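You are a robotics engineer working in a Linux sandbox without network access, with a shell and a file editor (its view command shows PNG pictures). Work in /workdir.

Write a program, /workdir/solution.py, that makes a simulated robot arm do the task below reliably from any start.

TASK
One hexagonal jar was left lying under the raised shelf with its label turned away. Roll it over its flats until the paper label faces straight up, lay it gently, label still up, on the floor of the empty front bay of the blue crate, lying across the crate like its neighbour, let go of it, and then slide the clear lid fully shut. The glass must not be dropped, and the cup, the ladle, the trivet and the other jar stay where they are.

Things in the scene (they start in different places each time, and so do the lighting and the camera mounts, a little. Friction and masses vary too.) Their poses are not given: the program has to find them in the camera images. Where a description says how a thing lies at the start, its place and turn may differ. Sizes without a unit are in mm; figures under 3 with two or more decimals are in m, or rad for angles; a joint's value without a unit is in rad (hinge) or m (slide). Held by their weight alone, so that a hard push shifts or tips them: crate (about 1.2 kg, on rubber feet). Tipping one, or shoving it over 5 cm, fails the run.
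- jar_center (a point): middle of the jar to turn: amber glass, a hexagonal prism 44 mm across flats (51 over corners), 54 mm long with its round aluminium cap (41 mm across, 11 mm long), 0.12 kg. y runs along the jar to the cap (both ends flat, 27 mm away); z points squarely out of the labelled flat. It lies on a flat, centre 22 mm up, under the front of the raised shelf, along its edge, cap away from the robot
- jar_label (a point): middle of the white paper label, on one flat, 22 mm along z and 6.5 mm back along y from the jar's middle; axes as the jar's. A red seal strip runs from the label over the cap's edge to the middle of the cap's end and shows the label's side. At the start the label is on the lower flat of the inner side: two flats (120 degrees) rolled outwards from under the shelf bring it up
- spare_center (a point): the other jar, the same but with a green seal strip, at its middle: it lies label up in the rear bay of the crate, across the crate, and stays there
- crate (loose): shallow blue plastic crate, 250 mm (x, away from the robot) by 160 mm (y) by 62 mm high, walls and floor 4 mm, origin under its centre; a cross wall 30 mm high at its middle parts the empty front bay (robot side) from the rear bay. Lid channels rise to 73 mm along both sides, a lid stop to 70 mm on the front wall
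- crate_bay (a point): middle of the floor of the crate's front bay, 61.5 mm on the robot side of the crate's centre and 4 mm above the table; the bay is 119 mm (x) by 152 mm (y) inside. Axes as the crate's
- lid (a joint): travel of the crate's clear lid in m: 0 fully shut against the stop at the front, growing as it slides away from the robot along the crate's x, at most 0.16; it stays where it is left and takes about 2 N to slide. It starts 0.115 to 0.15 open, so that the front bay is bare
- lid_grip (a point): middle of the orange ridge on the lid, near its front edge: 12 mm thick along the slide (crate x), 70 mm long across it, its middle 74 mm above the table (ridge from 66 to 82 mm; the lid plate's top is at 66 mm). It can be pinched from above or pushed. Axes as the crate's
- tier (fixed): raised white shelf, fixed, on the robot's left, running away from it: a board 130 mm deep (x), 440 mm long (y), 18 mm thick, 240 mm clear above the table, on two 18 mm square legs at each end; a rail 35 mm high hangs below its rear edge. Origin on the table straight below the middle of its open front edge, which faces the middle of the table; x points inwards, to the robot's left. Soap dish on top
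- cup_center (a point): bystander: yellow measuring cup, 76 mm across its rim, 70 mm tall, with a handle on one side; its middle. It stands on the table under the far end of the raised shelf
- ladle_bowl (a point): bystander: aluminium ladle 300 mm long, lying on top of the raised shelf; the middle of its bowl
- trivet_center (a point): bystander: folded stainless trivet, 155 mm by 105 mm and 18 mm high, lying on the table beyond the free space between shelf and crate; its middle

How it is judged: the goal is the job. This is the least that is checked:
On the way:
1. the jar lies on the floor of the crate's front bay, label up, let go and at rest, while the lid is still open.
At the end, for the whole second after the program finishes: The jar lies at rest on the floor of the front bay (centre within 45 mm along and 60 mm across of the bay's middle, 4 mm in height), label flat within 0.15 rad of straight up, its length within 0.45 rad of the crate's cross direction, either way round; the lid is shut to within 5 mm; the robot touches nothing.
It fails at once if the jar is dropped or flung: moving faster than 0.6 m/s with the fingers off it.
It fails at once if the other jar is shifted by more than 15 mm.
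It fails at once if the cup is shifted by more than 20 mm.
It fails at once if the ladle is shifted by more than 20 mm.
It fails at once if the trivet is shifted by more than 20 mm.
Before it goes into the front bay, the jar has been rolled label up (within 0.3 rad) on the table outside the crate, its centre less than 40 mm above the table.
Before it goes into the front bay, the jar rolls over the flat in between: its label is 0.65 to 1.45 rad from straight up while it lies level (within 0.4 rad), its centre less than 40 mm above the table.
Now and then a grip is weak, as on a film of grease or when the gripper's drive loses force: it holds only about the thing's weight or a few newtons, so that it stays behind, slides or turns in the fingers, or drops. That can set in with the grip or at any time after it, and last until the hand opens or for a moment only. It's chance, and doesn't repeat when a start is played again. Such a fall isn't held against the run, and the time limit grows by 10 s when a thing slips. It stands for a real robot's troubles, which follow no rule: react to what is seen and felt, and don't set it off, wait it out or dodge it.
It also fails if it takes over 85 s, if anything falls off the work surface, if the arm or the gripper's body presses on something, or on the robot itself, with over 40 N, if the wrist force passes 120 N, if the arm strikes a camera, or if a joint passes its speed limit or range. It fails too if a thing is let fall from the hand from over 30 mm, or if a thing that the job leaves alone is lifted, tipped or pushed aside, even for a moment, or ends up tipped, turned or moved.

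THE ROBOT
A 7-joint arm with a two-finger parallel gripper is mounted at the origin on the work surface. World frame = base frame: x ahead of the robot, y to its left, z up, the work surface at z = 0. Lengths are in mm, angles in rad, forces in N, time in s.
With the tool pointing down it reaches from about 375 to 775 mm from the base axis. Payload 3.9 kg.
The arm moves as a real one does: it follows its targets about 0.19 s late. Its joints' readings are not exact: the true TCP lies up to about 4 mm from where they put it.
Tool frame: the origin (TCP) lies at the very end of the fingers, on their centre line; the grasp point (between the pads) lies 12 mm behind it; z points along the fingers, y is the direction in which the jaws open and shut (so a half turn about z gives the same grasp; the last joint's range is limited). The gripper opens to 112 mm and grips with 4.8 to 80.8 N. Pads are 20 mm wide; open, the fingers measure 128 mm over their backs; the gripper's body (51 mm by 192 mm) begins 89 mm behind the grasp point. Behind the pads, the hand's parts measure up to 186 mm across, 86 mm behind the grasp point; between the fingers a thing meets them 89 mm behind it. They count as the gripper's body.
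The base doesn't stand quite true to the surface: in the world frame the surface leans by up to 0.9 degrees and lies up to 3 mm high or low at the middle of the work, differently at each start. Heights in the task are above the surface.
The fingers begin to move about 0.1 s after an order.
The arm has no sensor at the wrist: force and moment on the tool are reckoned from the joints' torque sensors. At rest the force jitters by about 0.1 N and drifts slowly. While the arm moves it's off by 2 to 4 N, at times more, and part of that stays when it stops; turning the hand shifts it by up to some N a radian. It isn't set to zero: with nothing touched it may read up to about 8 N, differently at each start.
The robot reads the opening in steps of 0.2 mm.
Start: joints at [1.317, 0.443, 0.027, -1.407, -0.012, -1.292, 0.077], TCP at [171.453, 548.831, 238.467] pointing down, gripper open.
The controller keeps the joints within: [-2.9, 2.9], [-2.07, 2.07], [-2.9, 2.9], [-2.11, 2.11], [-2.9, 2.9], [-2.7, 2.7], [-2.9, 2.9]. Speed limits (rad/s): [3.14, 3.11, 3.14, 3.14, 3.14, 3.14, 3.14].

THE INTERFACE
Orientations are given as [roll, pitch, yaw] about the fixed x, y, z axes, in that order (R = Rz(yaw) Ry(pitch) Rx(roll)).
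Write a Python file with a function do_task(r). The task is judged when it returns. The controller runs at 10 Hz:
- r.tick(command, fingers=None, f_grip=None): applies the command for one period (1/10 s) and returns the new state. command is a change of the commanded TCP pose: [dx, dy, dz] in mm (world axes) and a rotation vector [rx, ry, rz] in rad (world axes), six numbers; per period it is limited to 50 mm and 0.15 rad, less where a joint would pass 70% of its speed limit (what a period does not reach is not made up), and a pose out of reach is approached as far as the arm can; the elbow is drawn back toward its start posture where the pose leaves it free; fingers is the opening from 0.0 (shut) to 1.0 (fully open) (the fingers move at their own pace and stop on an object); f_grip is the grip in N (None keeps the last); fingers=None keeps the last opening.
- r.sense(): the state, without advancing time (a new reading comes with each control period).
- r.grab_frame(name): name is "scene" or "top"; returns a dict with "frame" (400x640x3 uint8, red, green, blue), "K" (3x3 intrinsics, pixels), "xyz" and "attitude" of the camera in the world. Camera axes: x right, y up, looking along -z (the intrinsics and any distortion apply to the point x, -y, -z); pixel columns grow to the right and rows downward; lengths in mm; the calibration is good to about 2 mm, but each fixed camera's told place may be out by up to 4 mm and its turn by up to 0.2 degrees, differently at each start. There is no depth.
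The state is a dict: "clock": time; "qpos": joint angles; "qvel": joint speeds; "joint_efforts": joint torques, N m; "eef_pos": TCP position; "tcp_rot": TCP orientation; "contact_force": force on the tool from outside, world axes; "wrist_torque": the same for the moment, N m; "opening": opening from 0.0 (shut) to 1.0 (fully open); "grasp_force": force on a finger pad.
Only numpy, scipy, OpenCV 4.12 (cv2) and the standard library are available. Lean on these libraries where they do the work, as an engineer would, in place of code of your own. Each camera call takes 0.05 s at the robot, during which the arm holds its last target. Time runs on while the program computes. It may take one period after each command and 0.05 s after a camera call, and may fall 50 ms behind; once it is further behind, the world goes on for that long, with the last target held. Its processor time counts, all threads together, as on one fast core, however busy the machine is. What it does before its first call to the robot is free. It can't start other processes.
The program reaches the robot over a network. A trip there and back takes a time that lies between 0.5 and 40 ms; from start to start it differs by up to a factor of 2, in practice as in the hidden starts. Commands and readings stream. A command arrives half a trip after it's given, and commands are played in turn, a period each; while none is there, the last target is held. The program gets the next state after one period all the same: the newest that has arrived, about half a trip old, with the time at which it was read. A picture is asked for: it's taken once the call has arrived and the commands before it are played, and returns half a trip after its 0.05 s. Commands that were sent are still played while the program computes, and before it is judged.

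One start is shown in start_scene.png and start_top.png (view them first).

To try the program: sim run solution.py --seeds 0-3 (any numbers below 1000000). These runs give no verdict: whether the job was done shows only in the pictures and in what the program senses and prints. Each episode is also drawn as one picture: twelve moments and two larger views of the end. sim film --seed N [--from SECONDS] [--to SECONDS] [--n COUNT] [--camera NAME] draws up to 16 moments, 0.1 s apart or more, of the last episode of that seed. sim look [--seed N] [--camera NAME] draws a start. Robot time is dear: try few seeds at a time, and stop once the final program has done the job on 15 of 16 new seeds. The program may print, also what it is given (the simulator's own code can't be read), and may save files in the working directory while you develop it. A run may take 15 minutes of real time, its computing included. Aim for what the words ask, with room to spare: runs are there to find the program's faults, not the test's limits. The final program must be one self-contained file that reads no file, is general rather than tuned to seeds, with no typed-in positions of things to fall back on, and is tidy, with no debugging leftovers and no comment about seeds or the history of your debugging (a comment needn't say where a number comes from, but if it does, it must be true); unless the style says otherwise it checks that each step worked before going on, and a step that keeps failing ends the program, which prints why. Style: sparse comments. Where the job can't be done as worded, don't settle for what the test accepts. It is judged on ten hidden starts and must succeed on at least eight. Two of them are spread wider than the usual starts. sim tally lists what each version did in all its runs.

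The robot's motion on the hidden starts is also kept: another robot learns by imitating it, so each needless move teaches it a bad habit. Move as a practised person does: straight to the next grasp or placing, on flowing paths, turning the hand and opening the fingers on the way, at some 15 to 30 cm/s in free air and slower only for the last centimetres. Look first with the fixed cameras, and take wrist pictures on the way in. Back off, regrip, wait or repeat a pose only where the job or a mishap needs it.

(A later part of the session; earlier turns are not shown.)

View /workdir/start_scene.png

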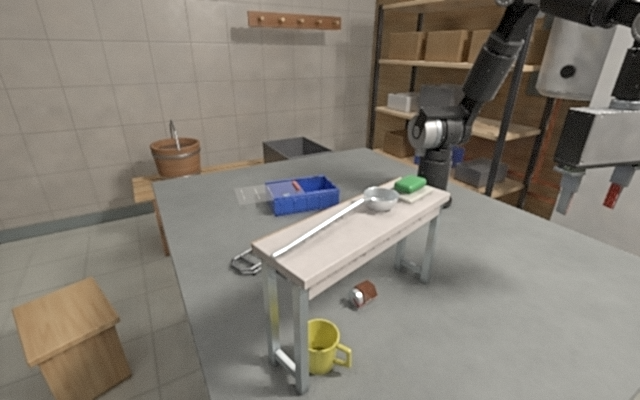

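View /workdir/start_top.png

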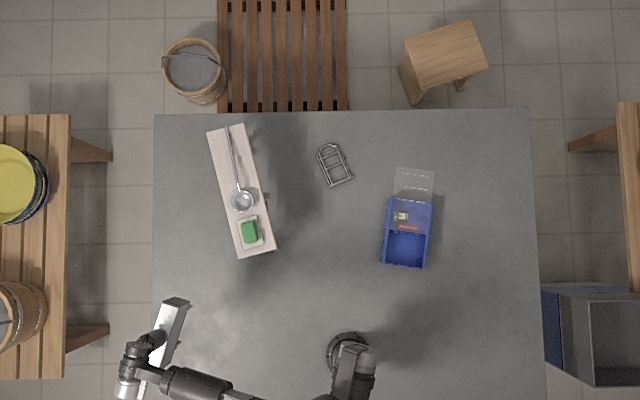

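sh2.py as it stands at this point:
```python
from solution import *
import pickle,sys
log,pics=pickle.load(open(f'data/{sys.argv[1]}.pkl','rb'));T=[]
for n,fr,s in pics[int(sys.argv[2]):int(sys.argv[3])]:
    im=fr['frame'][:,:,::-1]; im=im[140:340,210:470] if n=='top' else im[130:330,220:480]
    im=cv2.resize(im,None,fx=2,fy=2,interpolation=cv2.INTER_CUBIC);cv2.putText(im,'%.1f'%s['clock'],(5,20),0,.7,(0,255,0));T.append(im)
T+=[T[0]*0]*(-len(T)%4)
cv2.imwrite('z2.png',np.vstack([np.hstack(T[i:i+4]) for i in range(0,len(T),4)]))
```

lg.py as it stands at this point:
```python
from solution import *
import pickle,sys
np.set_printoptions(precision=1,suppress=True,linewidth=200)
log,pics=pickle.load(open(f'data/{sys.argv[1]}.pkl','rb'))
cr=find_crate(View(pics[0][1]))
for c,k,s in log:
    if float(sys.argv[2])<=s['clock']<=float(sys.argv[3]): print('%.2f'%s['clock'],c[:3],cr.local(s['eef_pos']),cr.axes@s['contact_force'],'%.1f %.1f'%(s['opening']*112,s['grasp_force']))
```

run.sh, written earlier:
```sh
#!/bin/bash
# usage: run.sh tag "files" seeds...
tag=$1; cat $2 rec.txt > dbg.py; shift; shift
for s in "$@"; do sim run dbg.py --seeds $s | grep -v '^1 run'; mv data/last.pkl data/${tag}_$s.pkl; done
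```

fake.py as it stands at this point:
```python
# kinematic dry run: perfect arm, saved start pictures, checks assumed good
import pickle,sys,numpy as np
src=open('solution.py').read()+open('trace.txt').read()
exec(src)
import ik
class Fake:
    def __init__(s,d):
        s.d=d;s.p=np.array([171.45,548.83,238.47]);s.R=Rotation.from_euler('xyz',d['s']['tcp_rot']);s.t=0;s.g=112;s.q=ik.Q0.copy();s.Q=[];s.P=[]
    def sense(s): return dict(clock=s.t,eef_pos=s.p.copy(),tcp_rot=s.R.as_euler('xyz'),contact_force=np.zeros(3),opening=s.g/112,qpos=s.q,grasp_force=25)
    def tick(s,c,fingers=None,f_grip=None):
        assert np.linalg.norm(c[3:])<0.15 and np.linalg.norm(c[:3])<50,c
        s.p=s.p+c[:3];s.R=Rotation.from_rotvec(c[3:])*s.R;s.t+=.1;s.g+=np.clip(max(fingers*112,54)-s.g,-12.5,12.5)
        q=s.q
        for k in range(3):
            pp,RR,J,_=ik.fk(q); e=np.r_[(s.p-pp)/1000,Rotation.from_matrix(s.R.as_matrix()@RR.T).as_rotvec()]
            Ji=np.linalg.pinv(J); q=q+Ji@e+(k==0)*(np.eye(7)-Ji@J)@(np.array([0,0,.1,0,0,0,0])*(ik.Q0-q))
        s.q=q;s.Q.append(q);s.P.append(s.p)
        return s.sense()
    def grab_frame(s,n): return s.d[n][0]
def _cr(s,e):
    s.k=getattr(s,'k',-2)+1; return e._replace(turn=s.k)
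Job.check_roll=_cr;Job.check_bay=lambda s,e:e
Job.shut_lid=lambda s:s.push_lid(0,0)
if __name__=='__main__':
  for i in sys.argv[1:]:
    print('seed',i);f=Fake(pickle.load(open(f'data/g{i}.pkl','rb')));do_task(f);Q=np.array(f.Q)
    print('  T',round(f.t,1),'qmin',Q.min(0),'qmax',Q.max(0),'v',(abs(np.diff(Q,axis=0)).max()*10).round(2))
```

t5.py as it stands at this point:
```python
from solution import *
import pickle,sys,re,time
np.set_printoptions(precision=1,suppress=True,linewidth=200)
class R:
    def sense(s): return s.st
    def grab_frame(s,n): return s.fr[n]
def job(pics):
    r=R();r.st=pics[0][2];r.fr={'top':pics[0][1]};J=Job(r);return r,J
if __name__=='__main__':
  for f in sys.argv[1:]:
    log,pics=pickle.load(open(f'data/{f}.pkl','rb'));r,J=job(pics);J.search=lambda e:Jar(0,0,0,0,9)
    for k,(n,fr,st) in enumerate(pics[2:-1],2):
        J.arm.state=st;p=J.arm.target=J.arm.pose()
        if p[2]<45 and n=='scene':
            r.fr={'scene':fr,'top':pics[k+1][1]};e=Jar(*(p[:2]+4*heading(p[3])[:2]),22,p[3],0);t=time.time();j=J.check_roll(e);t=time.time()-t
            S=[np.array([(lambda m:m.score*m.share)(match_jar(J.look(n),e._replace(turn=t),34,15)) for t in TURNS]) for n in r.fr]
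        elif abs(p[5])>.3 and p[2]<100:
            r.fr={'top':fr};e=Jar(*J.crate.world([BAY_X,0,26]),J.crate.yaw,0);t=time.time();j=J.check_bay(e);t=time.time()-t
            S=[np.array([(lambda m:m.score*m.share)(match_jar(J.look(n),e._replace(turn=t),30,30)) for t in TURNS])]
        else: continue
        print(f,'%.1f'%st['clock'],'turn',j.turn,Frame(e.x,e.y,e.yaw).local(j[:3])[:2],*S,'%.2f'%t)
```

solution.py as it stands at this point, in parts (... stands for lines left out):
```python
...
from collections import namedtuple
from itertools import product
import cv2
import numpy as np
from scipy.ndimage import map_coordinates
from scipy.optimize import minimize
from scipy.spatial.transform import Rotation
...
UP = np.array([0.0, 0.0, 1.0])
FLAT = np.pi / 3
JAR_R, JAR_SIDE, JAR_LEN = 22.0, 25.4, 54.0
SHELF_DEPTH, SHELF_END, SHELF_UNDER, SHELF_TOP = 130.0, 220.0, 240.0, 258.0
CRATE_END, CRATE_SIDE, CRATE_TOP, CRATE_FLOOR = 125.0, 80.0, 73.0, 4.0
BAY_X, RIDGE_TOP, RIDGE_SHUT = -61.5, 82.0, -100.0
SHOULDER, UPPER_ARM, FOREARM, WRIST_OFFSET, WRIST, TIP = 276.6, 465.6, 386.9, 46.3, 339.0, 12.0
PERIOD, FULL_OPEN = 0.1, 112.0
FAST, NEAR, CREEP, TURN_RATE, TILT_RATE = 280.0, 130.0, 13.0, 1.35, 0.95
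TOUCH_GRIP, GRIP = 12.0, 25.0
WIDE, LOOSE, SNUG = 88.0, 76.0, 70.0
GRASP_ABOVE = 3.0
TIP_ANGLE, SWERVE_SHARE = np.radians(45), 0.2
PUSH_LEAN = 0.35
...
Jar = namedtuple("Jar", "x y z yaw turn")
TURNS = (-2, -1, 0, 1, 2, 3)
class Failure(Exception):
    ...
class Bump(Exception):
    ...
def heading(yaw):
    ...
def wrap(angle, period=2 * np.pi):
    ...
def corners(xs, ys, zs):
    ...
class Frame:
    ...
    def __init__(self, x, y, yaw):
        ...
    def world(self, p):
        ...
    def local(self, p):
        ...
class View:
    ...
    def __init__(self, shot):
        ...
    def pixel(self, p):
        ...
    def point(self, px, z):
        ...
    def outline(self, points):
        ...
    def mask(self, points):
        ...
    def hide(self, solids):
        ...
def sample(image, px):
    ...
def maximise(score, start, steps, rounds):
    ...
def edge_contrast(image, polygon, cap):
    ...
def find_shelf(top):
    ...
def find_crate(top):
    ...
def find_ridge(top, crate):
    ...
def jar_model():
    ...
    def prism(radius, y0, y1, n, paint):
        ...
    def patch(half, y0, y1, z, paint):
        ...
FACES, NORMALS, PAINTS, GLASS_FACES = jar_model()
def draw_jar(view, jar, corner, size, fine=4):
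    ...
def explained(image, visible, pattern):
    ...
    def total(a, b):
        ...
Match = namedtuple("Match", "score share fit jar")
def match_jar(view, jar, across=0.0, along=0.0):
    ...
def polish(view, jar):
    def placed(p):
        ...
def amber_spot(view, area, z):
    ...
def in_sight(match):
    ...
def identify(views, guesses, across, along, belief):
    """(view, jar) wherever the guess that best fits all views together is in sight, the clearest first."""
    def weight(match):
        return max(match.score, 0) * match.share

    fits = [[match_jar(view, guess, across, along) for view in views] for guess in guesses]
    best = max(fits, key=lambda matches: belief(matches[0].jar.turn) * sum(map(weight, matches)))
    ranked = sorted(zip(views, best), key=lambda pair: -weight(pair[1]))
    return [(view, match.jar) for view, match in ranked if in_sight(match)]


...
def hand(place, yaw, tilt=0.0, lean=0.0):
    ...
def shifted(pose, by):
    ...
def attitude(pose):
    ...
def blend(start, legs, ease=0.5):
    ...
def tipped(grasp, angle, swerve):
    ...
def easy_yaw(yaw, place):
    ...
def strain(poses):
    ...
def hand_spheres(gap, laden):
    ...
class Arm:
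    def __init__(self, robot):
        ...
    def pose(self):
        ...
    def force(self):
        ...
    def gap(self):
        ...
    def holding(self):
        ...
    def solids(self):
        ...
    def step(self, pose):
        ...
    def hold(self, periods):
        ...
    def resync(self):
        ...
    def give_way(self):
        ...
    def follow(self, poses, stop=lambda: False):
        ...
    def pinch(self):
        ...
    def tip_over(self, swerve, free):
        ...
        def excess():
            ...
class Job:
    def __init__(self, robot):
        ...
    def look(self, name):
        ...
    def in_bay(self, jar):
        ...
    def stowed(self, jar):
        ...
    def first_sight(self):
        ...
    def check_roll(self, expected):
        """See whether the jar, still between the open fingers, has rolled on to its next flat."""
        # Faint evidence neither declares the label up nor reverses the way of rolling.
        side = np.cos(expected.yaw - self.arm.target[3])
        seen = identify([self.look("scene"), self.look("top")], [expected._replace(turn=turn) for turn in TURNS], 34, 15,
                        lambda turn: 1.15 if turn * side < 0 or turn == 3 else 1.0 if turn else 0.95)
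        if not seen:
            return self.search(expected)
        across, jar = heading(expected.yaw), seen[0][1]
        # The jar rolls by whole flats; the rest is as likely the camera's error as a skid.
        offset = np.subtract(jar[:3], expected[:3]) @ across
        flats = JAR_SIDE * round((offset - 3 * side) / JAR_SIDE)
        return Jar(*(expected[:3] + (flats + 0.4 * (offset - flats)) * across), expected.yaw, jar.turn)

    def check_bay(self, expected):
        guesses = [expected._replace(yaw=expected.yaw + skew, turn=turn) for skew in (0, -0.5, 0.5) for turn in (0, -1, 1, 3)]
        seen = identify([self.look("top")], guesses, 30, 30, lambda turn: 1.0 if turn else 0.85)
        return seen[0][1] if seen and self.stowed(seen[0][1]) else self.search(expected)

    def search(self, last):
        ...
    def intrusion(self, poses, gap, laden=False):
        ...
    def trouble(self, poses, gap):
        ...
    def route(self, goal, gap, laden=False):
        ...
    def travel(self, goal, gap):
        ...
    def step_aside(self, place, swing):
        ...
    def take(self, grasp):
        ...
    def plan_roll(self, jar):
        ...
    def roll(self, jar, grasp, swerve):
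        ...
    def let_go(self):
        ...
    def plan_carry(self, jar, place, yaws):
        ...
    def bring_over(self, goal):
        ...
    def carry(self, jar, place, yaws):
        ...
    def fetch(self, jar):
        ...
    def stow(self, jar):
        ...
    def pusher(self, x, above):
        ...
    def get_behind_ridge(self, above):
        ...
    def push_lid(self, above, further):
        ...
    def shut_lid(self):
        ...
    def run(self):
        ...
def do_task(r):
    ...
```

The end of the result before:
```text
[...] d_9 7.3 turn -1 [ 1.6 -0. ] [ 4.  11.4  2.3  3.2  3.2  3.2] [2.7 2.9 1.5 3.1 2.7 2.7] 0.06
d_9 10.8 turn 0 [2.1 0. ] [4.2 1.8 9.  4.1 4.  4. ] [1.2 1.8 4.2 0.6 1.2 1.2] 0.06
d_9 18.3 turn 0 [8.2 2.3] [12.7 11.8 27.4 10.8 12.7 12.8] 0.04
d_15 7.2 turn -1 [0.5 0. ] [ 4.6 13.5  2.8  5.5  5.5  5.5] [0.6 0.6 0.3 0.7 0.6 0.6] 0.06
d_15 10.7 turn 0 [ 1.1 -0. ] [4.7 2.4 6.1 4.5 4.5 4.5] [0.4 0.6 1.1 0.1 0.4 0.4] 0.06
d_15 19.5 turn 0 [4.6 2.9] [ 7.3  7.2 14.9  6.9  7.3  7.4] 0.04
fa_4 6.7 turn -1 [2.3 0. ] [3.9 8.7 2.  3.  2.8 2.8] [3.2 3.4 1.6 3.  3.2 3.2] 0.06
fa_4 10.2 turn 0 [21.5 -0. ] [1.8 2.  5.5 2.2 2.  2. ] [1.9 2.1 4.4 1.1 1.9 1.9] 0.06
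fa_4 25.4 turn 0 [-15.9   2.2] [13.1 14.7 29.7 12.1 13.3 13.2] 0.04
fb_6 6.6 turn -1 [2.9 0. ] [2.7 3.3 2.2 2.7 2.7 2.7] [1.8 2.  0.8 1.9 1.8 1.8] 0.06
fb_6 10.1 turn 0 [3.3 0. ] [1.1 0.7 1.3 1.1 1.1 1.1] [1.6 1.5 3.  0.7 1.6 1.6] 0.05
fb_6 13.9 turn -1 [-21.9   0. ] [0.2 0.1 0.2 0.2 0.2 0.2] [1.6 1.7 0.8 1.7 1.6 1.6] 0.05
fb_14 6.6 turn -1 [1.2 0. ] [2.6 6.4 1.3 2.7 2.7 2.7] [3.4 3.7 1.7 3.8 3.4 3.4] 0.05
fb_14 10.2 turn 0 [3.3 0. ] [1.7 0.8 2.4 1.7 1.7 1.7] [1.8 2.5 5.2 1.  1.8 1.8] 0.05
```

```bash
cd /workdir; python3 - <<'E'
exec(open('ed.py').read())
rep("    def weight(match):","\n\n# -------",'''    weights = np.array([match_jar(view, guesses[0]).share for view in views])
    fits = [[match_jar(view, guess, across, along) for view in views] for guess in guesses]
    scores = np.maximum([[match.score for match in matches] for matches in fits], 0) * weights
    best = np.argmax(scores.sum(1) * [belief(guess.turn) for guess in guesses])
    return [(views[i], fits[best][i].jar) for i in np.argsort(-scores[best]) if in_sight(fits[best][i])]
''')
rep("        across, jar = heading(expected.yaw)","    def check_bay",'''        ahead, jar = heading(self.arm.target[3]), seen[0][1]
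        # Between the fingers the jar looks a few mm further on than it is.
        shift = np.interp(np.subtract(jar[:3], expected[:3]) @ ahead, (-34, -8, 0, 17, 34), (-36, -12, 0, 6, 25))
        return Jar(*(expected[:3] + shift * ahead), expected.yaw, jar.turn)

''')
save()
s=open('/workdir/fake.py').read()
s=s.replace("eef_pos=s.p.copy(),tcp_rot=s.R.as_euler('xyz')","eef_pos=s.H[-3][0].copy(),tcp_rot=s.H[-3][1].as_euler('xyz')").replace("s.Q=[];","s.Q=[];s.H=[(s.p,s.R)]*3;").replace("s.q=q;","s.q=q;s.H.append((s.p,s.R));")
open('/workdir/fake.py','w').write(s)
E
python3 fake.py $(seq 0 15) | grep -e '  T' -e Stop | cut -c1-150; sed -i 's/m.score\*m.share/m.score/g' t5.py
python3 t5.py a_1 b_13 b_8 b_10 c_7 c_11 c_12 d_13 d_7 d_5 d_9 d_15 fa_4 fb_6 fb_14 | grep -v ' 1[6-9]\.[0-9] turn'
```

```text
  T 23.7 qmin [-0.62  0.27 -0.39 -1.77 -0.1  -1.66 -0.81] qmax [ 1.32  1.01  0.37 -1.25  1.08 -0.67  1.61] v 1.32
  T 23.0 qmin [-0.79  0.44 -0.25 -1.53 -0.16 -1.72 -1.02] qmax [ 1.32  1.12  0.3  -0.68  0.97 -0.94  1.53] v 1.37
  T 22.6 qmin [-0.69  0.44 -0.3  -1.68 -0.13 -1.65 -0.89] qmax [ 1.32  1.06  0.33 -1.18  1.04 -0.75  1.59] v 1.15
  T 22.7 qmin [-0.68  0.38 -0.33 -1.63 -0.09 -1.62 -0.72] qmax [ 1.32  1.04  0.4  -1.12  1.05 -0.65  1.84] v 1.26
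  T 22.7 qmin [-0.7   0.42 -0.26 -1.57 -0.08 -1.7  -0.69] qmax [ 1.32  1.1   0.33 -0.89  1.05 -0.9   1.7 ] v 1.13
  T 23.2 qmin [-0.63  0.25 -0.39 -1.81 -0.05 -1.57 -0.65] qmax [ 1.32  0.99  0.47 -1.24  1.04 -0.52  2.04] v 1.45
  T 22.3 qmin [-0.54  0.38 -0.32 -1.68 -0.08 -1.64 -0.69] qmax [ 1.32  1.04  0.31 -1.21  1.05 -0.72  1.56] v 1.19
  T 22.6 qmin [-0.85  0.17 -0.44 -2.07 -0.1  -1.58 -0.81] qmax [ 1.32  1.03  0.2  -1.24  0.75 -0.68  1.21] v 1.0
  T 23.0 qmin [-0.74  0.06 -0.41 -2.06 -0.12 -1.58 -0.77] qmax [ 1.32  0.99  0.3  -1.03  0.99 -0.47  1.81] v 1.12
  T 23.4 qmin [-0.74  0.24 -0.42 -1.81 -0.18 -1.58 -1.02] qmax [ 1.32  1.01  0.36 -1.24  1.15 -0.64  1.61] v 1.48
  T 22.6 qmin [-0.61  0.15 -0.48 -1.96 -0.15 -1.56 -0.91] qmax [ 1.32  0.95  0.28 -1.34  1.13 -0.65  1.55] v 1.42
  T 22.9 qmin [-0.72  0.13 -0.37 -2.   -0.09 -1.59 -0.85] qmax [ 1.32  0.96  0.34 -1.27  1.08 -0.49  1.79] v 1.39
  T 22.4 qmin [-0.6   0.28 -0.4  -1.95 -0.15 -1.58 -0.84] qmax [ 1.32  0.96  0.27 -0.96  1.13 -0.66  1.59] v 1.41
  T 23.6 qmin [-0.63  0.16 -0.39 -1.88 -0.11 -1.54 -0.75] qmax [ 1.32  1.06  0.61 -0.73  1.03 -0.44  2.34] v 1.49
  T 22.3 qmin [-0.47  0.33 -0.35 -1.72 -0.08 -1.62 -0.59] qmax [ 1.32  1.03  0.32 -1.01  1.05 -0.7   1.51] v 1.18
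  T 23.4 qmin [-0.78  0.16 -0.4  -1.94 -0.21 -1.58 -1.04] qmax [ 1.32  1.03  0.35 -1.21  1.06 -0.47  1.87] v 1.22
a_1 6.9 turn -1 [ 2.2 -0. ] [ 5.4 11.8  4.8  5.6  5.6  5.5] [4.6 4.6 2.6 3.6 4.6 4.6] 0.07
a_1 10.7 turn 0 [2.6 0. ] [3.1 1.8 3.7 3.7 3.7 3.7] [2.6 2.9 8.6 0.9 2.6 2.6] 0.07
b_13 6.7 turn -1 [ 0.4 -0. ] [ 8.4 22.3  4.7  6.4  6.3  6.3] [2.  3.3 1.2 1.9 2.  2. ] 0.06
b_13 10.2 turn 0 [2.5 0. ] [5.1 3.9 8.6 5.4 5.4 5.4] [1.5 1.5 1.9 0.5 1.5 1.5] 0.06
b_8 6.5 turn -1 [0.5 0. ] [2.6 6.8 1.7 2.6 2.6 2.6] [3.6 3.6 3.2 3.5 3.6 3.6] 0.06
b_8 10.1 turn 0 [2.7 0. ] [1.9 1.4 3.9 1.9 1.9 1.9] [1.5 1.4 4.1 1.3 1.5 1.5] 0.06
b_10 6.8 turn -1 [ 1.5 -0. ] [2.5 4.6 1.3 1.8 1.8 1.8] [1.4 1.4 0.9 1.5 1.4 1.4] 0.06
b_10 10.4 turn 0 [4. 0.] [1.6 2.  3.5 1.8 1.7 1.7] [0.9 0.7 1.8 0.6 0.9 0.9] 0.06
c_7 6.4 turn -1 [-0.3  0. ] [2.9 4.8 2.8 3.  3.  3. ] [3.4 3.4 2.8 3.5 3.4 3.4] 0.06
c_11 7.0 turn -1 [ 2.1 -0. ] [ 5.9 10.4  2.9  6.   5.9  5.8] [4.8 8.9 3.2 4.3 4.8 4.8] 0.06
c_11 10.5 turn 0 [ 3.9 -0. ] [2.7 2.  2.8 2.7 2.6 2.6] [4.  4.3 7.7 1.8 4.  4. ] 0.06
c_12 6.8 turn -1 [ 2. -0.] [ 6.6 16.1  2.9  5.1  5.1  5.1] [4.  4.  3.2 3.9 4.  4. ] 0.06
c_12 10.4 turn 0 [4.8 0. ] [ 6.8  3.1 11.8  7.5  7.5  7.5] [2.  2.1 5.5 0.9 2.  2. ] 0.06
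d_13 7.3 turn -1 [ 1.1 -0. ] [ 7.4 16.   6.4  6.9  6.9  6.9] [1.4 2.2 0.7 1.2 1.4 1.4] 0.06
d_13 10.8 turn 0 [ 3.4 -0. ] [ 7.4  6.8 12.2  7.   7.   7. ] [1.7 1.7 2.  0.2 1.7 1.7] 0.06
d_7 6.7 turn -1 [-0. -0.] [2.  3.9 1.7 2.1 2.  2. ] [2.3 2.3 2.  3.  2.3 2.3] 0.06
d_7 10.4 turn 0 [ 1.4 -0. ] [2.5 2.9 2.8 2.6 2.4 2.4] [1.3 2.  4.3 0.9 1.3 1.3] 0.06
d_5 7.6 turn -1 [4.6 0. ] [ 6.7 17.2  3.5  5.1  5.1  5.1] [3.1 5.9 2.2 2.7 3.1 3.1] 0.06
d_5 11.2 turn 0 [ 5.7 -0. ] [3.9 2.3 8.  4.1 4.1 4.1] [2.  2.1 4.9 0.3 2.  2. ] 0.06
d_9 7.3 turn -1 [1.5 0. ] [ 5.2 14.   2.7  3.7  3.6  3.6] [3.8 3.8 3.  3.8 3.8 3.8] 0.06
d_9 10.8 turn 0 [ 1.9 -0. ] [ 4.5  2.  10.1  4.6  4.5  4.5] [1.2 1.8 4.3 0.7 1.2 1.2] 0.06
d_15 7.2 turn -1 [ 0.5 -0. ] [ 7.2 18.6  3.3  6.2  6.2  6.2] [1.  0.9 0.5 0.8 1.  1. ] 0.06
d_15 10.7 turn 0 [1. 0.] [5.2 3.  7.6 5.  5.  5. ] [0.4 0.6 1.1 0.1 0.4 0.4] 0.06
fa_4 6.7 turn -1 [ 2. -0.] [ 5.3 11.2  2.3  3.5  3.5  3.5] [4.9 4.9 3.6 4.4 4.9 4.9] 0.07
fa_4 10.2 turn 0 [ 5.5 -0. ] [2.1 2.3 6.5 2.5 2.3 2.3] [2.1 2.4 4.7 1.5 2.1 2.1] 0.06
fa_4 25.4 turn 0 [-15.9   2.2] [13.1 14.7 29.7 12.1 13.3 13.2] 0.05
fb_6 6.6 turn -1 [2.5 0. ] [3.6 6.3 3.3 3.6 3.6 3.6] [2.2 2.4 1.6 2.1 2.2 2.2] 0.06
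fb_6 10.1 turn 0 [ 2.9 -0. ] [1.7 2.8 2.6 1.7 1.6 1.6] [1.6 1.5 3.1 0.8 1.6 1.6] 0.06
fb_6 13.9 turn -1 [-19.9   0. ] [0.9 0.5 0.9 0.9 0.9 0.9] [1.6 1.8 0.9 1.7 1.6 1.6] 0.06
fb_14 6.6 turn -1 [1.1 0. ] [3.1 9.1 1.8 3.2 3.2 3.2] [4.5 4.5 3.2 4.1 4.5 4.5] 0.06
fb_14 10.2 turn 0 [2.9 0. ] [2.  1.2 3.3 2.  2.  2. ] [1.8 2.5 5.2 1.  1.8 1.8] 0.06
```

```bash
cd /workdir; sed -i 's/match_jar(view, guesses\[0\]).share for/match_jar(view, guesses[0]).share ** 2 for/; s/else 1.0 if turn else 0.95)/else 1.0 if turn else 1.1)/' solution.py
sed -i 's/54.6/57.3/' fA.txt; sed -i 's/s.crate.yaw+YAW)/[s.crate.yaw+YAW])/; s/tip_over(ROLL\[1\],0,/tip_over(0,/; s/s.let_go(jar)/s.let_go()/' fB.txt
(cat fB.txt; echo "PLACE,YAW,ROLL=[-70,125,22],0.15,(0.0,)") > fB1.txt
(cat fB.txt; echo "PLACE,YAW,ROLL=[-78,10,26],-0.3,(-0.15,)") > fB2.txt
F='grep -v -e route -e printed -e first_s -e tip'
./run.sh fa "solution.py trace.txt fA.txt" 2 | $F; ./run.sh fb "solution.py trace.txt fB1.txt" 6 | $F; ./run.sh fb "solution.py trace.txt fB2.txt" 14 | $F
```

```text
seed 2: ran (38.53 s, 1.07 s of it while the program computed)
  peaks (forces smoothed over 0.04 s; joint_speed as a share of its limit): {'wrist_N': 25.28, 'joint_speed': 0.41}
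      0.0 plan_roll  -> ([533.61 331.69  25.    -1.57   0.41   0.  ],0.15) cpu 0.008 
      6.6 check_roll (Jar(537,307,22,yaw -1.42,turn 0)) -> Jar(533,333,22,yaw -1.42,turn -2) cpu 0.082 
      6.6 plan_roll  -> ([533.47 332.6   25.    -1.42   0.41   0.  ],0.00) cpu 0.008 
     10.0 check_roll (Jar(537,307,22,yaw -1.42,turn 0)) -> Jar(538,306,22,yaw -1.42,turn -1) cpu 0.077 
     10.0 plan_roll  -> ([537.52 305.63  25.    -1.42   0.29   0.  ],0.00) cpu 0.004 
     13.6 check_roll (Jar(541,281,22,yaw -1.42,turn 0)) -> Jar(537,306,22,yaw -1.42,turn -1) cpu 0.068 
     13.6 plan_roll  -> ([537.42 306.31  25.    -1.42   0.29   0.  ],0.00) cpu 0.008 
     17.0 check_roll (Jar(541,281,22,yaw -1.42,turn 0)) -> Jar(542,278,22,yaw -1.42,turn 0) cpu 0.075 
     20.2 carry  -> None cpu 0.062 
     22.7 search  -> Jar(541,271,22,yaw -1.40,turn 0) cpu 0.960 
     31.8 carry  -> Jar(459,-258,26,yaw 0.11,turn 0) cpu 0.129 
     33.4 check_bay (Jar(459,-258,26,yaw 0.11,turn 0)) -> Jar(455,-258,26,yaw 0.11,turn 0) cpu 0.051 
     37.1 shut_lid  -> None cpu 0.046 ridge 14.4
seed 2 drawn, picture: /workdir/pics/film_37_2.png
seed 6: ran (60.14 s, 0.79 s of it while the program computed)
  peaks (forces smoothed over 0.04 s; joint_speed as a share of its limit): {'wrist_N': 51.37, 'joint_speed': 0.56}
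      0.0 plan_roll  -> ([489.88 345.66  25.    -1.47   0.41   0.  ],0.15) cpu 0.008 
      6.6 check_roll (Jar(496,321,22,yaw -1.32,turn 0)) -> Jar(497,319,22,yaw -1.32,turn -1) cpu 0.074 
      6.6 plan_roll  -> ([496.67 318.59  25.    -1.32   0.29   0.  ],0.00) cpu 0.008 
     10.2 check_roll (Jar(503,294,22,yaw -1.32,turn 0)) -> Jar(504,291,22,yaw -1.32,turn 0) cpu 0.071 
     15.9 carry  -> Jar(494,-55,22,yaw 0.15,turn 0) cpu 0.058 
    INJECTED Jar(494,-55,22,yaw 0.15,turn 0)
     21.3 search  -> Jar(538,-84,22,yaw -2.68,turn 2) cpu 0.761 
     21.3 plan_roll  -> None cpu 0.000 
     28.5 carry  -> Jar(509,262,22,yaw -4.63,turn 2) cpu 0.077 
     28.5 plan_roll  -> ([509.27 261.81  25.    -1.49   0.2    0.  ],0.00) cpu 0.006 
     31.2 check_roll (Jar(511,236,22,yaw -4.63,turn 0)) -> Jar(511,235,22,yaw -4.63,turn 1) cpu 0.074 
     31.2 plan_roll  -> ([511.36 235.35  25.    -1.49   0.2    0.  ],0.00) cpu 0.008 
     34.6 check_roll (Jar(513,210,22,yaw -4.63,turn 0)) -> Jar(514,202,22,yaw -4.63,turn 2) cpu 0.075 
     34.6 plan_roll  -> ([513.98 202.31  25.    -1.49   0.2    0.  ],0.00) cpu 0.004 
     38.1 check_roll (Jar(516,177,22,yaw -4.63,turn 0)) -> Jar(515,193,22,yaw -4.63,turn 3) cpu 0.070 
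     38.1 plan_roll  -> ([514.72 192.95  25.    -1.49   0.2    0.  ],0.00) cpu 0.008 
     41.5 check_roll (Jar(517,168,22,yaw -4.63,turn 0)) -> Jar(517,165,22,yaw -4.63,turn 1) cpu 0.080 
     41.5 plan_roll  -> None cpu 0.000 
     46.2 carry  -> Jar(509,262,22,yaw -4.63,turn 1) cpu 0.058 
     46.2 plan_roll  -> ([509.27 261.81  25.    -1.49   0.2    0.  ],0.00) cpu 0.007 
     48.9 check_roll (Jar(511,236,22,yaw -4.63,turn 0)) -> Jar(512,233,22,yaw -4.63,turn 1) cpu 0.077 
     48.9 plan_roll  -> ([511.58 232.65  25.    -1.49   0.2    0.  ],0.00) cpu 0.008 
     52.4 check_roll (Jar(514,207,22,yaw -4.63,turn 0)) -> Jar(515,195,22,yaw -4.63,turn 0) cpu 0.068 
    Stopped: the way with the jar is blocked
seed 6 drawn, picture: /workdir/pics/film_38_6.png
seed 14: stopped at 48.47 s: the arm or the gripper's body pressed on something with over 40 N (gripper body/arm wrist3 on crate_c6) (48.47 s, 1.98 s of it while the program computed)
  peaks (forces smoothed over 0.04 s; joint_speed as a share of its limit): {'wrist_N': 97.99, 'joint_speed': 0.54}
      0.0 plan_roll  -> ([489.86 328.19  25.    -1.53   0.41   0.  ],0.15) cpu 0.008 
      7.1 check_roll (Jar(495,303,22,yaw -1.38,turn 0)) -> Jar(495,302,22,yaw -1.38,turn -1) cpu 0.066 
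      7.1 plan_roll  -> ([494.85 301.74  25.    -1.38   0.32   0.  ],0.00) cpu 0.008 
     10.7 check_roll (Jar(500,277,22,yaw -1.38,turn 0)) -> Jar(500,274,22,yaw -1.38,turn 0) cpu 0.066 
     16.4 carry  -> Jar(542,-153,26,yaw -0.33,turn 0) cpu 0.072 
    INJECTED Jar(542,-153,26,yaw -0.33,turn 0)
     22.0 search  -> Jar(568,-212,26,yaw -3.15,turn -1) cpu 0.425 
     22.0 plan_roll  -> None cpu 0.000 
     26.7 search  -> Jar(563,-214,26,yaw -0.23,turn 1) cpu 0.427 
     26.7 plan_roll  -> None cpu 0.000 
     29.9 carry  -> None cpu 0.035 
     32.6 search  -> Jar(564,-210,26,yaw -0.20,turn 1) cpu 0.424 
     32.6 plan_roll  -> None cpu 0.000 
     35.9 carry  -> None cpu 0.034 
     38.7 search  -> Jar(564,-262,22,yaw -0.00,turn -1) cpu 0.769 
     38.7 plan_roll  -> None cpu 0.000 
     46.2 carry  -> Jar(478,241,22,yaw -1.58,turn -1) cpu 0.164 
     46.2 plan_roll  -> ([478.33 241.16  25.    -1.58   0.2    0.  ],0.00) cpu 0.008 
seed 14 drawn, picture: /workdir/pics/film_39_14.png
```

```bash
cd /workdir; python3 sh2.py fb_6 6 22; cp z2.png z3.png; python3 sh2.py fb_14 6 18; sim film --seed 14 --from 39 --to 48.4 --n 12 --camera top;sim film --seed 6 --from 41 --to 60 --n 16 --camera top
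```

View /workdir/z3.png

View /workdir/z2.png

```text
picture: /workdir/pics/part_0_14.png
picture: /workdir/pics/part_1_6.png
```

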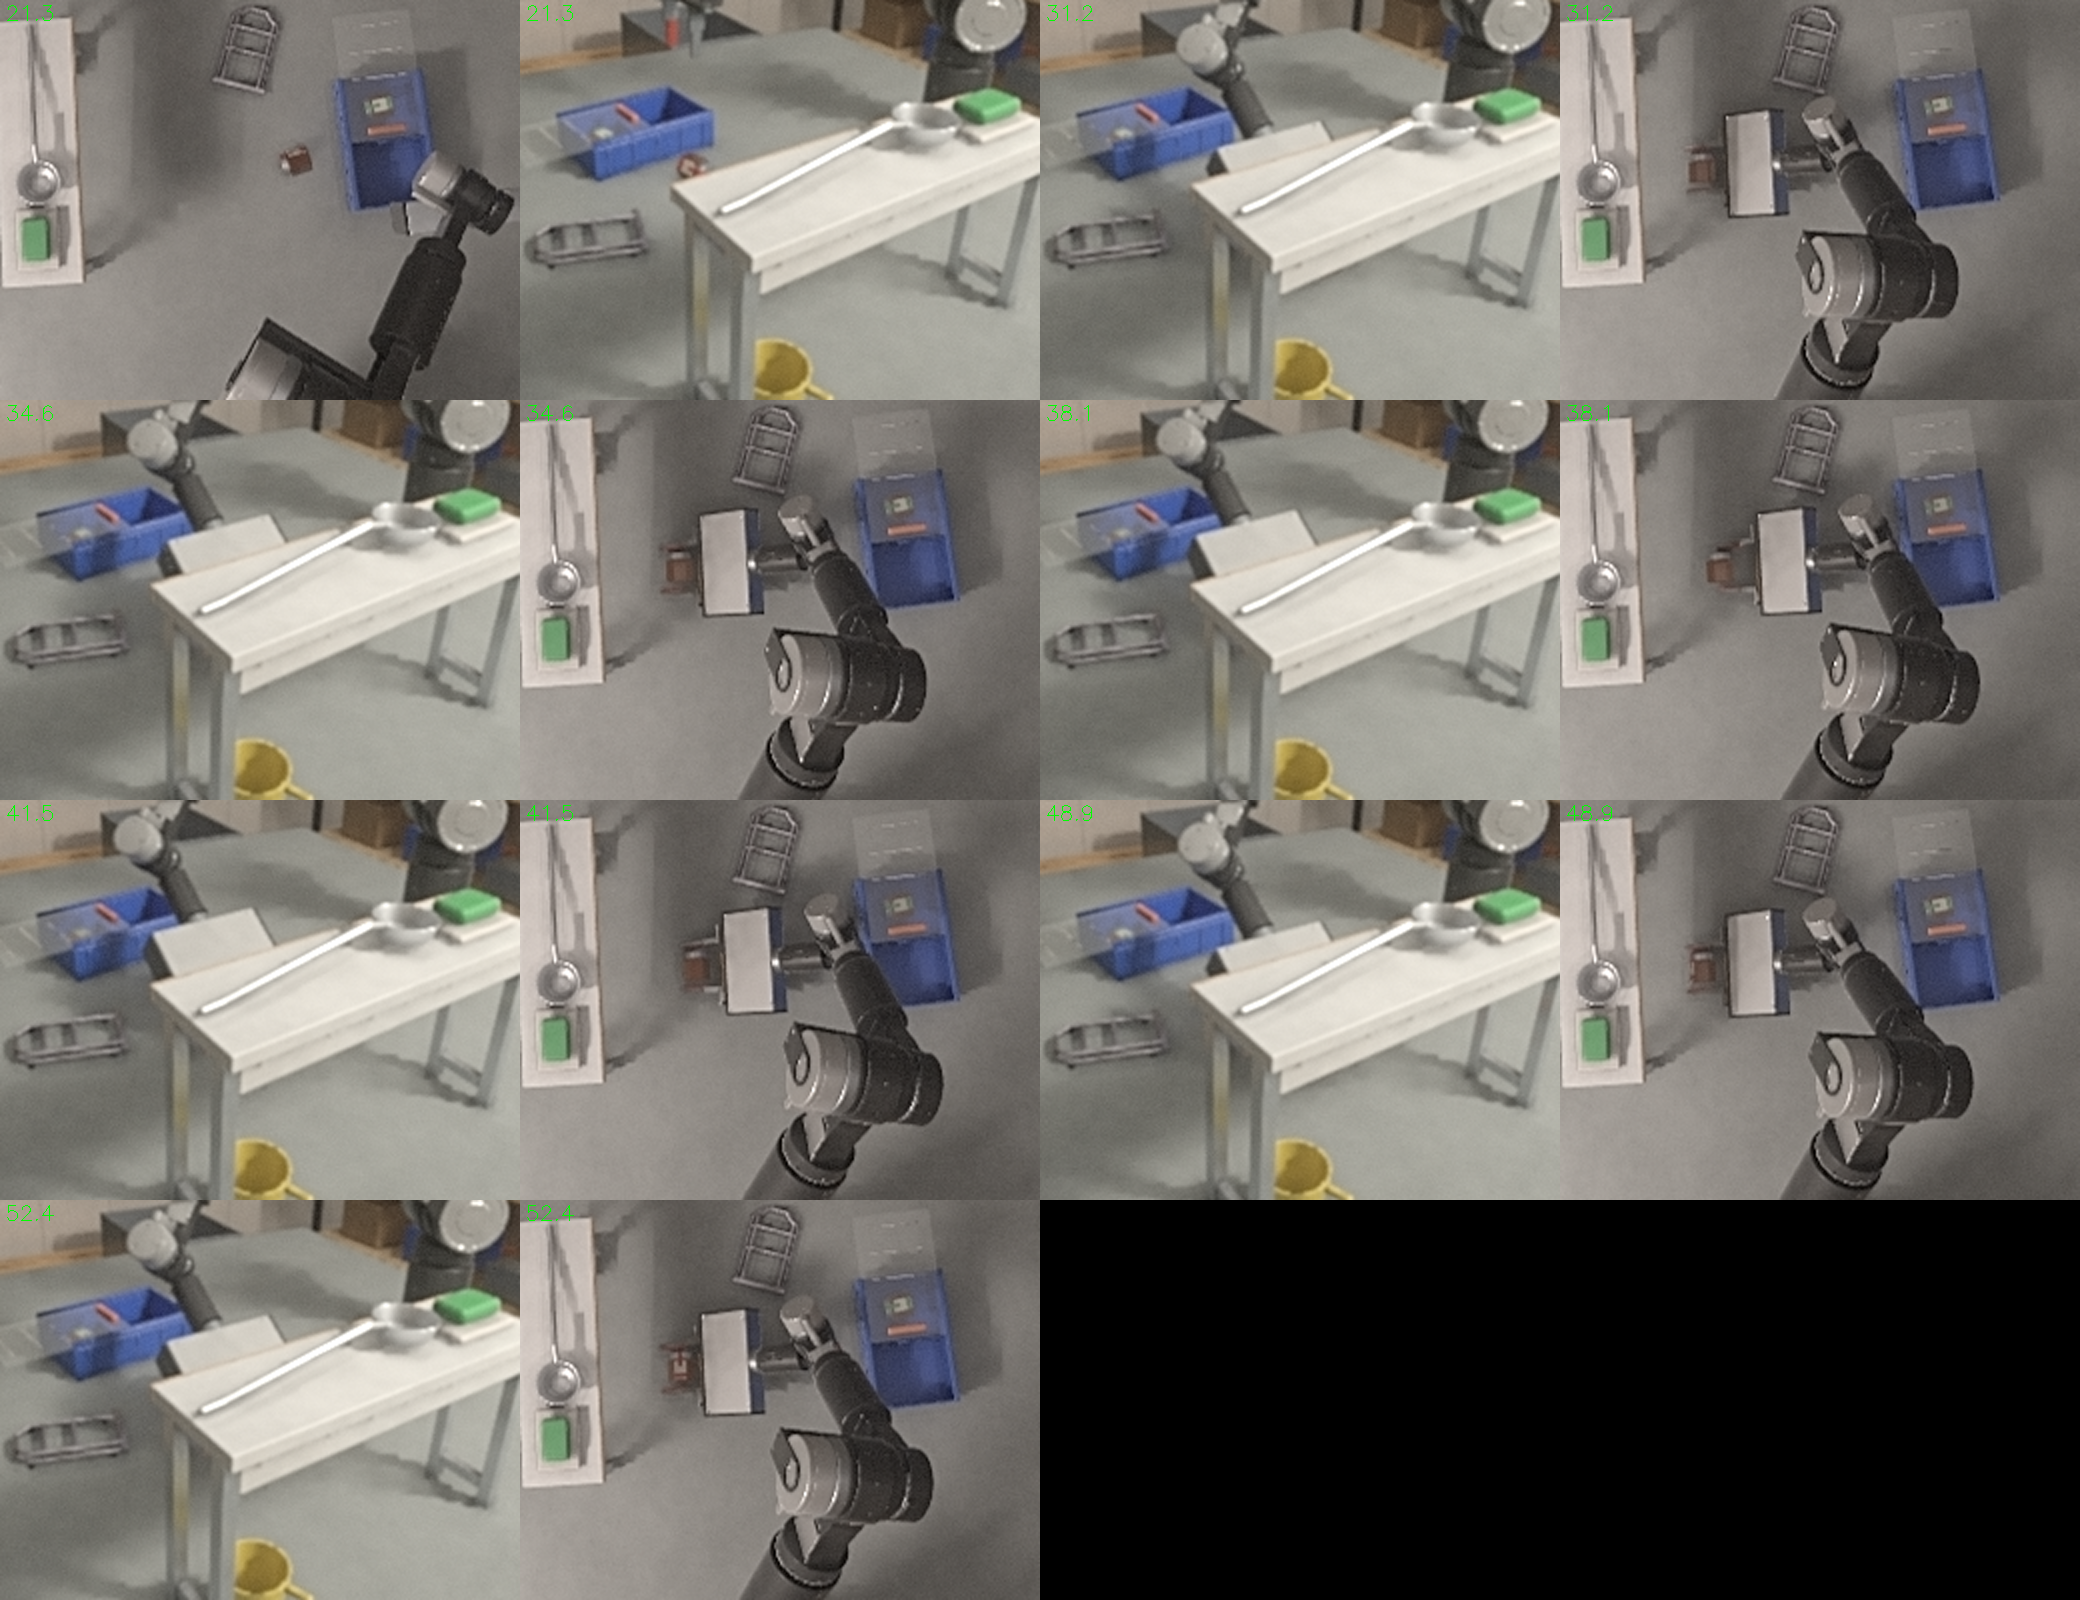

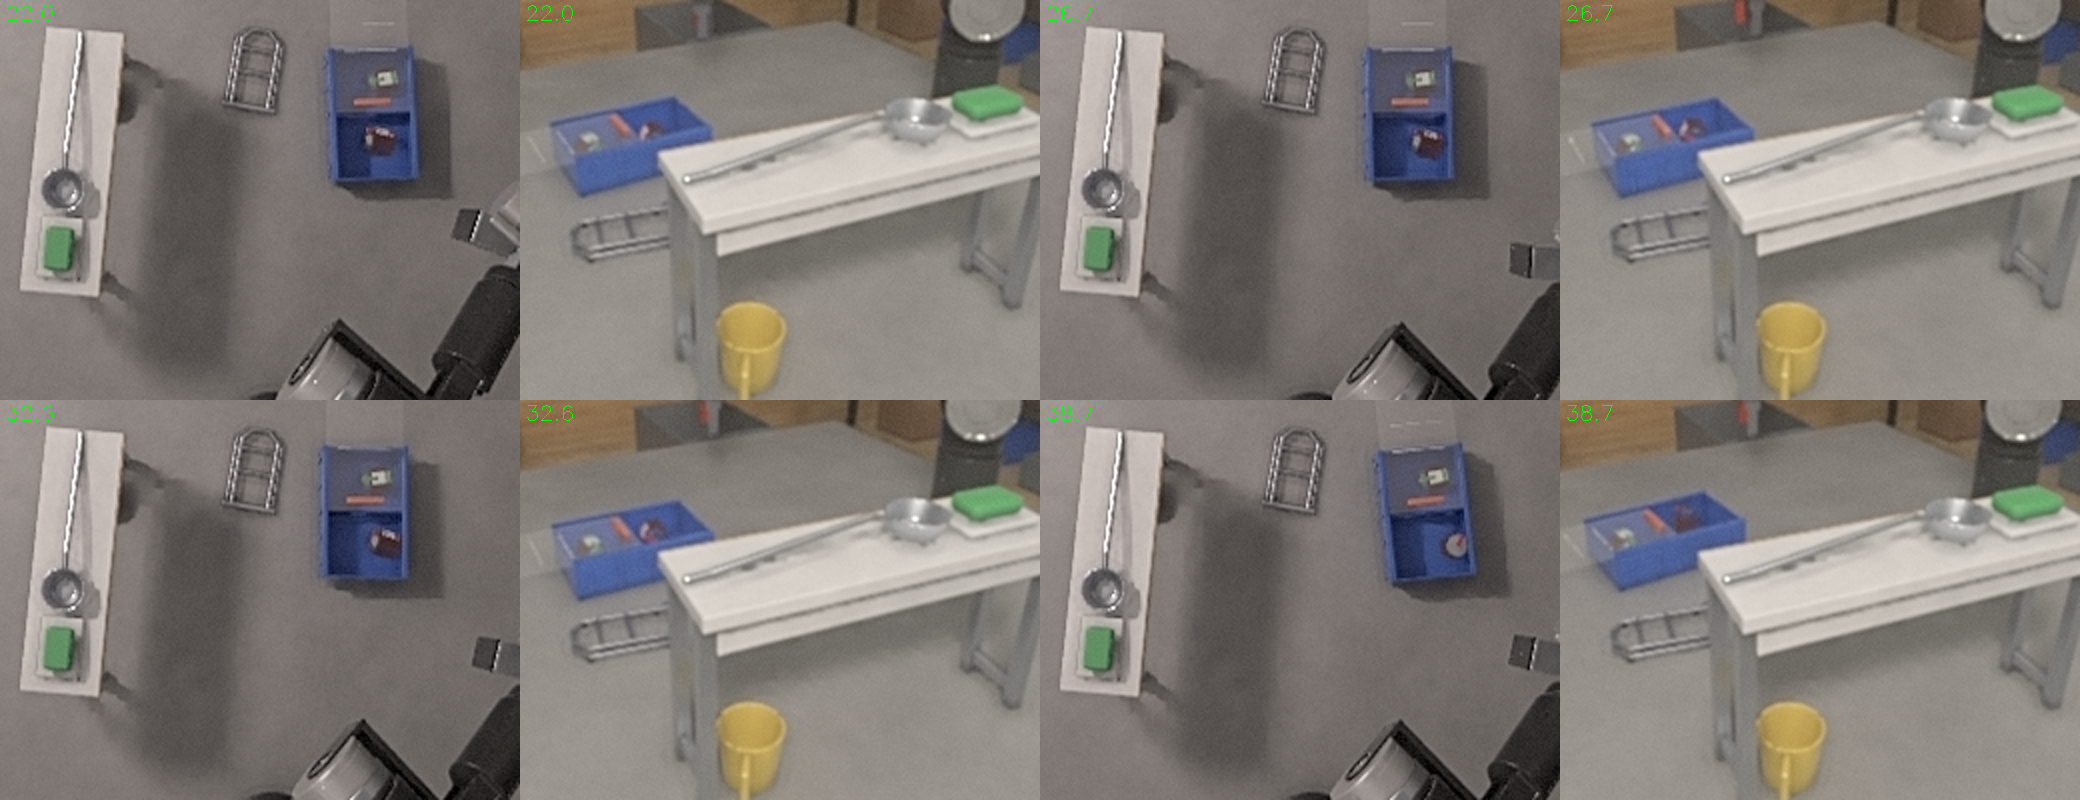

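```bash
cd /workdir; python3 lg.py fb_6 53.5 61 | cut -c1-110
```

View /workdir/pics/part_1_6.png

```text
53.52 [ 0.2 -2.5 -0.4] [-54.4 388.6  11.2] [-2.1 -2.8  1. ] 76.0 0.0
53.62 [ 0.2 -2.6 -0.3] [-54.4 385.8  10.5] [-2.4 -3.3  1.4] 76.0 0.0
53.72 [ 0.2 -2.4 -0.2] [-54.3 383.1  10.1] [-4.3 -3.6 -0.5] 76.0 0.0
53.82 [ 0.1 -1.7 -0.1] [-51.2 381.2  12.9] [-3.7 -3.7 -1. ] 76.0 0.0
53.92 [ 0.1 -0.8 -0. ] [-49.2 380.3  15. ] [-1.3 -3.5  1.2] 76.0 0.0
54.02 [ 0.  -0.1 -0. ] [-49.  379.6  15.3] [-1.7 -2.6 -0.7] 76.0 0.0
54.12 [0. 0. 0.] [-48.8 379.3  15.5] [-1.8 -1.9  0.4] 76.0 0.0
54.22 [0. 0. 0.] [-48.5 378.2  15.4] [-2.9 -2.6  0.2] 71.0 0.0
54.32 [0. 0. 0.] [-48.2 376.7  14.9] [-2.5 -2.7 -0.4] 59.4 0.0
54.42 [0. 0. 0.] [-47.9 375.4  14.7] [-3.1 -3.   1.5] 54.0 12.0
54.52 [0. 0. 0.] [-47.5 374.5  14.8] [-3.1 -3.   0.2] 54.0 12.0
54.62 [ 0.1 -0.8  0.3] [-47.4 375.   14.7] [-2.6 -5.5  9.2] 54.0 25.0
54.72 [ 0.5 -5.7  1.7] [-47.3 375.1  14.7] [-3.5 -4.9 22. ] 54.0 24.9
54.82 [  1.1 -13.6   4.1] [-47.3 375.   14.6] [-7.4  2.2 33.9] 54.0 24.9
54.92 [  1.7 -21.4   6.4] [-46.4 370.2  14.7] [-2.7 -3.   2.6] 54.0 25.0
55.02 [  1.8 -26.    8.1] [-46.6 355.9  16.6] [-3.3 -2.8 -2.4] 54.0 25.0
55.12 [  1.  -26.4   9.3] [-45.3 335.3  23. ] [-2.2 -3.  -0.7] 54.0 25.0
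55.22 [ -0.2 -25.8  10.5] [-43.2 311.2  31.1] [-0.7 -5.4 -2.4] 54.0 25.0
55.32 [ -1.2 -25.3  11.6] [-42.2 285.7  40.2] [-1.3 -4.4 -1.4] 54.0 25.0
55.42 [ -1.7 -25.1  12.1] [-42.3 260.1  50.4] [-1.8 -3.8 -1.5] 54.0 25.0
55.52 [ -1.8 -25.1  12.1] [-43.3 234.8  61.7] [-0.6 -5.8 -0.6] 54.0 25.0
55.62 [ -1.8 -25.1  12. ] [-44.7 209.9  73.6] [-1.  -3.7 -1.2] 54.0 25.0
55.72 [ -1.8 -25.1  10.4] [-46.3 184.8  85.6] [-1.1 -3.  -0.6] 54.0 25.0
55.82 [ -1.8 -25.1   7.2] [-48.5 159.7  97. ] [-2.  -2.8 -1.6] 54.0 25.0
55.92 [ -1.8 -25.1   3.5] [-52.5 134.6 105.8] [-0.4 -2.6  0.4] 54.0 25.0
56.02 [ -1.8 -25.    0.8] [-55.4 109.7 112.5] [-0.6 -2.  -0.7] 54.0 25.0
56.12 [ -1.7 -23.4  -1.9] [-57.1  84.8 116.8] [ 0.9 -1.9  0.2] 54.0 25.0
56.22 [ -1.3 -17.8  -8.2] [-58.8  60.3 118.7] [ 1.4 -1.8 -0.4] 54.0 25.0
56.32 [ -0.7 -10.1 -16.4] [-60.3  37.7 119.4] [ 1.9 -2.4  2.1] 54.0 25.0
56.42 [ -0.2  -3.4 -21.5] [-62.1  19.9 112.9] [ 1.1 -1.8 -0.2] 54.0 25.0
56.52 [ -0.   -0.2 -20.5] [-59.7   7.6 100. ] [ 1.1 -1.6 -0.5] 54.0 25.0
56.62 [  0.   0. -14.] [-58.9   3.3  82.3] [-5.4 -3.  52. ] 54.0 25.4
56.72 [ 0.3  3.7 56. ] [-55.1   2.1  68.5] [ 0.1 13.1 48.6] 53.8 25.0
56.82 [ 3.6 51.3 26.6] [-56.8   1.9  66.2] [ 2.  -2.1 -4.5] 53.8 25.0
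56.92 [-0.   0.   0.9] [-64.6  12.5  80.2] [ 0.5 -2.7 -1.8] 53.8 25.0
57.02 [-0.  -0.4  4.6] [-60.9  31.7  98.8] [ 2.2 -1.1 -0.1] 53.8 25.0
57.12 [-0.2 -2.9  4. ] [-59.8  41.5 108.6] [ 0.6 -0.1 -0.3] 53.8 25.0
57.22 [-0.5 -7.1 -2.8] [-59.8  43.9 114.6] [ 0.5 -0.2 -2.2] 53.8 25.0
57.32 [ -0.8 -11.4 -13.1] [-58.9  42.5 118.3] [ 0.9 -0.8 -1.8] 53.8 25.0
57.42 [0. 0. 0.] [-59.4  38.2 118.3] [ 1.6 -0.9 -1.4] 53.8 25.0
57.52 [0. 0. 0.] [-58.6  31.7 115.5] [ 0.5 -2.6 -1.7] 53.8 25.0
57.62 [0. 0. 0.] [-57.8  29.3 112.7] [ 0.2 -2.  -1.1] 53.8 25.0
57.72 [-0.   0.   0.7] [-57.7  28.1 110.6] [ 1.9  0.1 -0.2] 53.8 25.0
57.82 [-0.  -0.2  4.1] [-58.7  26.3 109.4] [ 1.3 -1.4 -1. ] 53.8 25.0
57.92 [-0.2 -1.4  4. ] [-59.7  25.  109.3] [ 1.7 -0.7 -1. ] 53.8 25.0
58.02 [-0.5 -3.8 -1.9] [-61.2  24.1 109.8] [ 0.8 -1.3 -1.3] 53.8 25.0
58.12 [ -0.8  -6.3 -11.2] [-61.1  22.9 111.4] [ 0.8 -0.7 -0.4] 53.8 25.0
58.22 [ -0.9  -7.3 -19.9] [-61.   21.5 111.3] [-0.1  1.2  0.4] 53.8 25.0
58.32 [ -0.7  -5.9 -21.4] [-57.4  16.  103.8] [ 1.7  0.1 -0.6] 53.8 25.0
58.42 [ -0.4  -3.2 -17.2] [-57.5   9.4  86.9] [ 1.4 -0.1  0.3] 53.8 25.0
58.52 [ -0.1  -1.1 -11.4] [-58.9   4.4  67.6] [ 0.2 -1.1 -2. ] 53.8 25.0
58.62 [-0.  -0.1 -5.9] [-57.    2.6  55.1] [-3.4 13.1 48.6] 53.3 24.9
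58.72 [ 0.5  4.4 34.5] [-55.2   1.   45. ] [-2.2 11.5 49.3] 53.0 24.8
58.82 [ 2.4 19.5 52.4] [-56.4  -0.7  44.2] [ 3.4 -0.9 -3.2] 53.3 25.0
```

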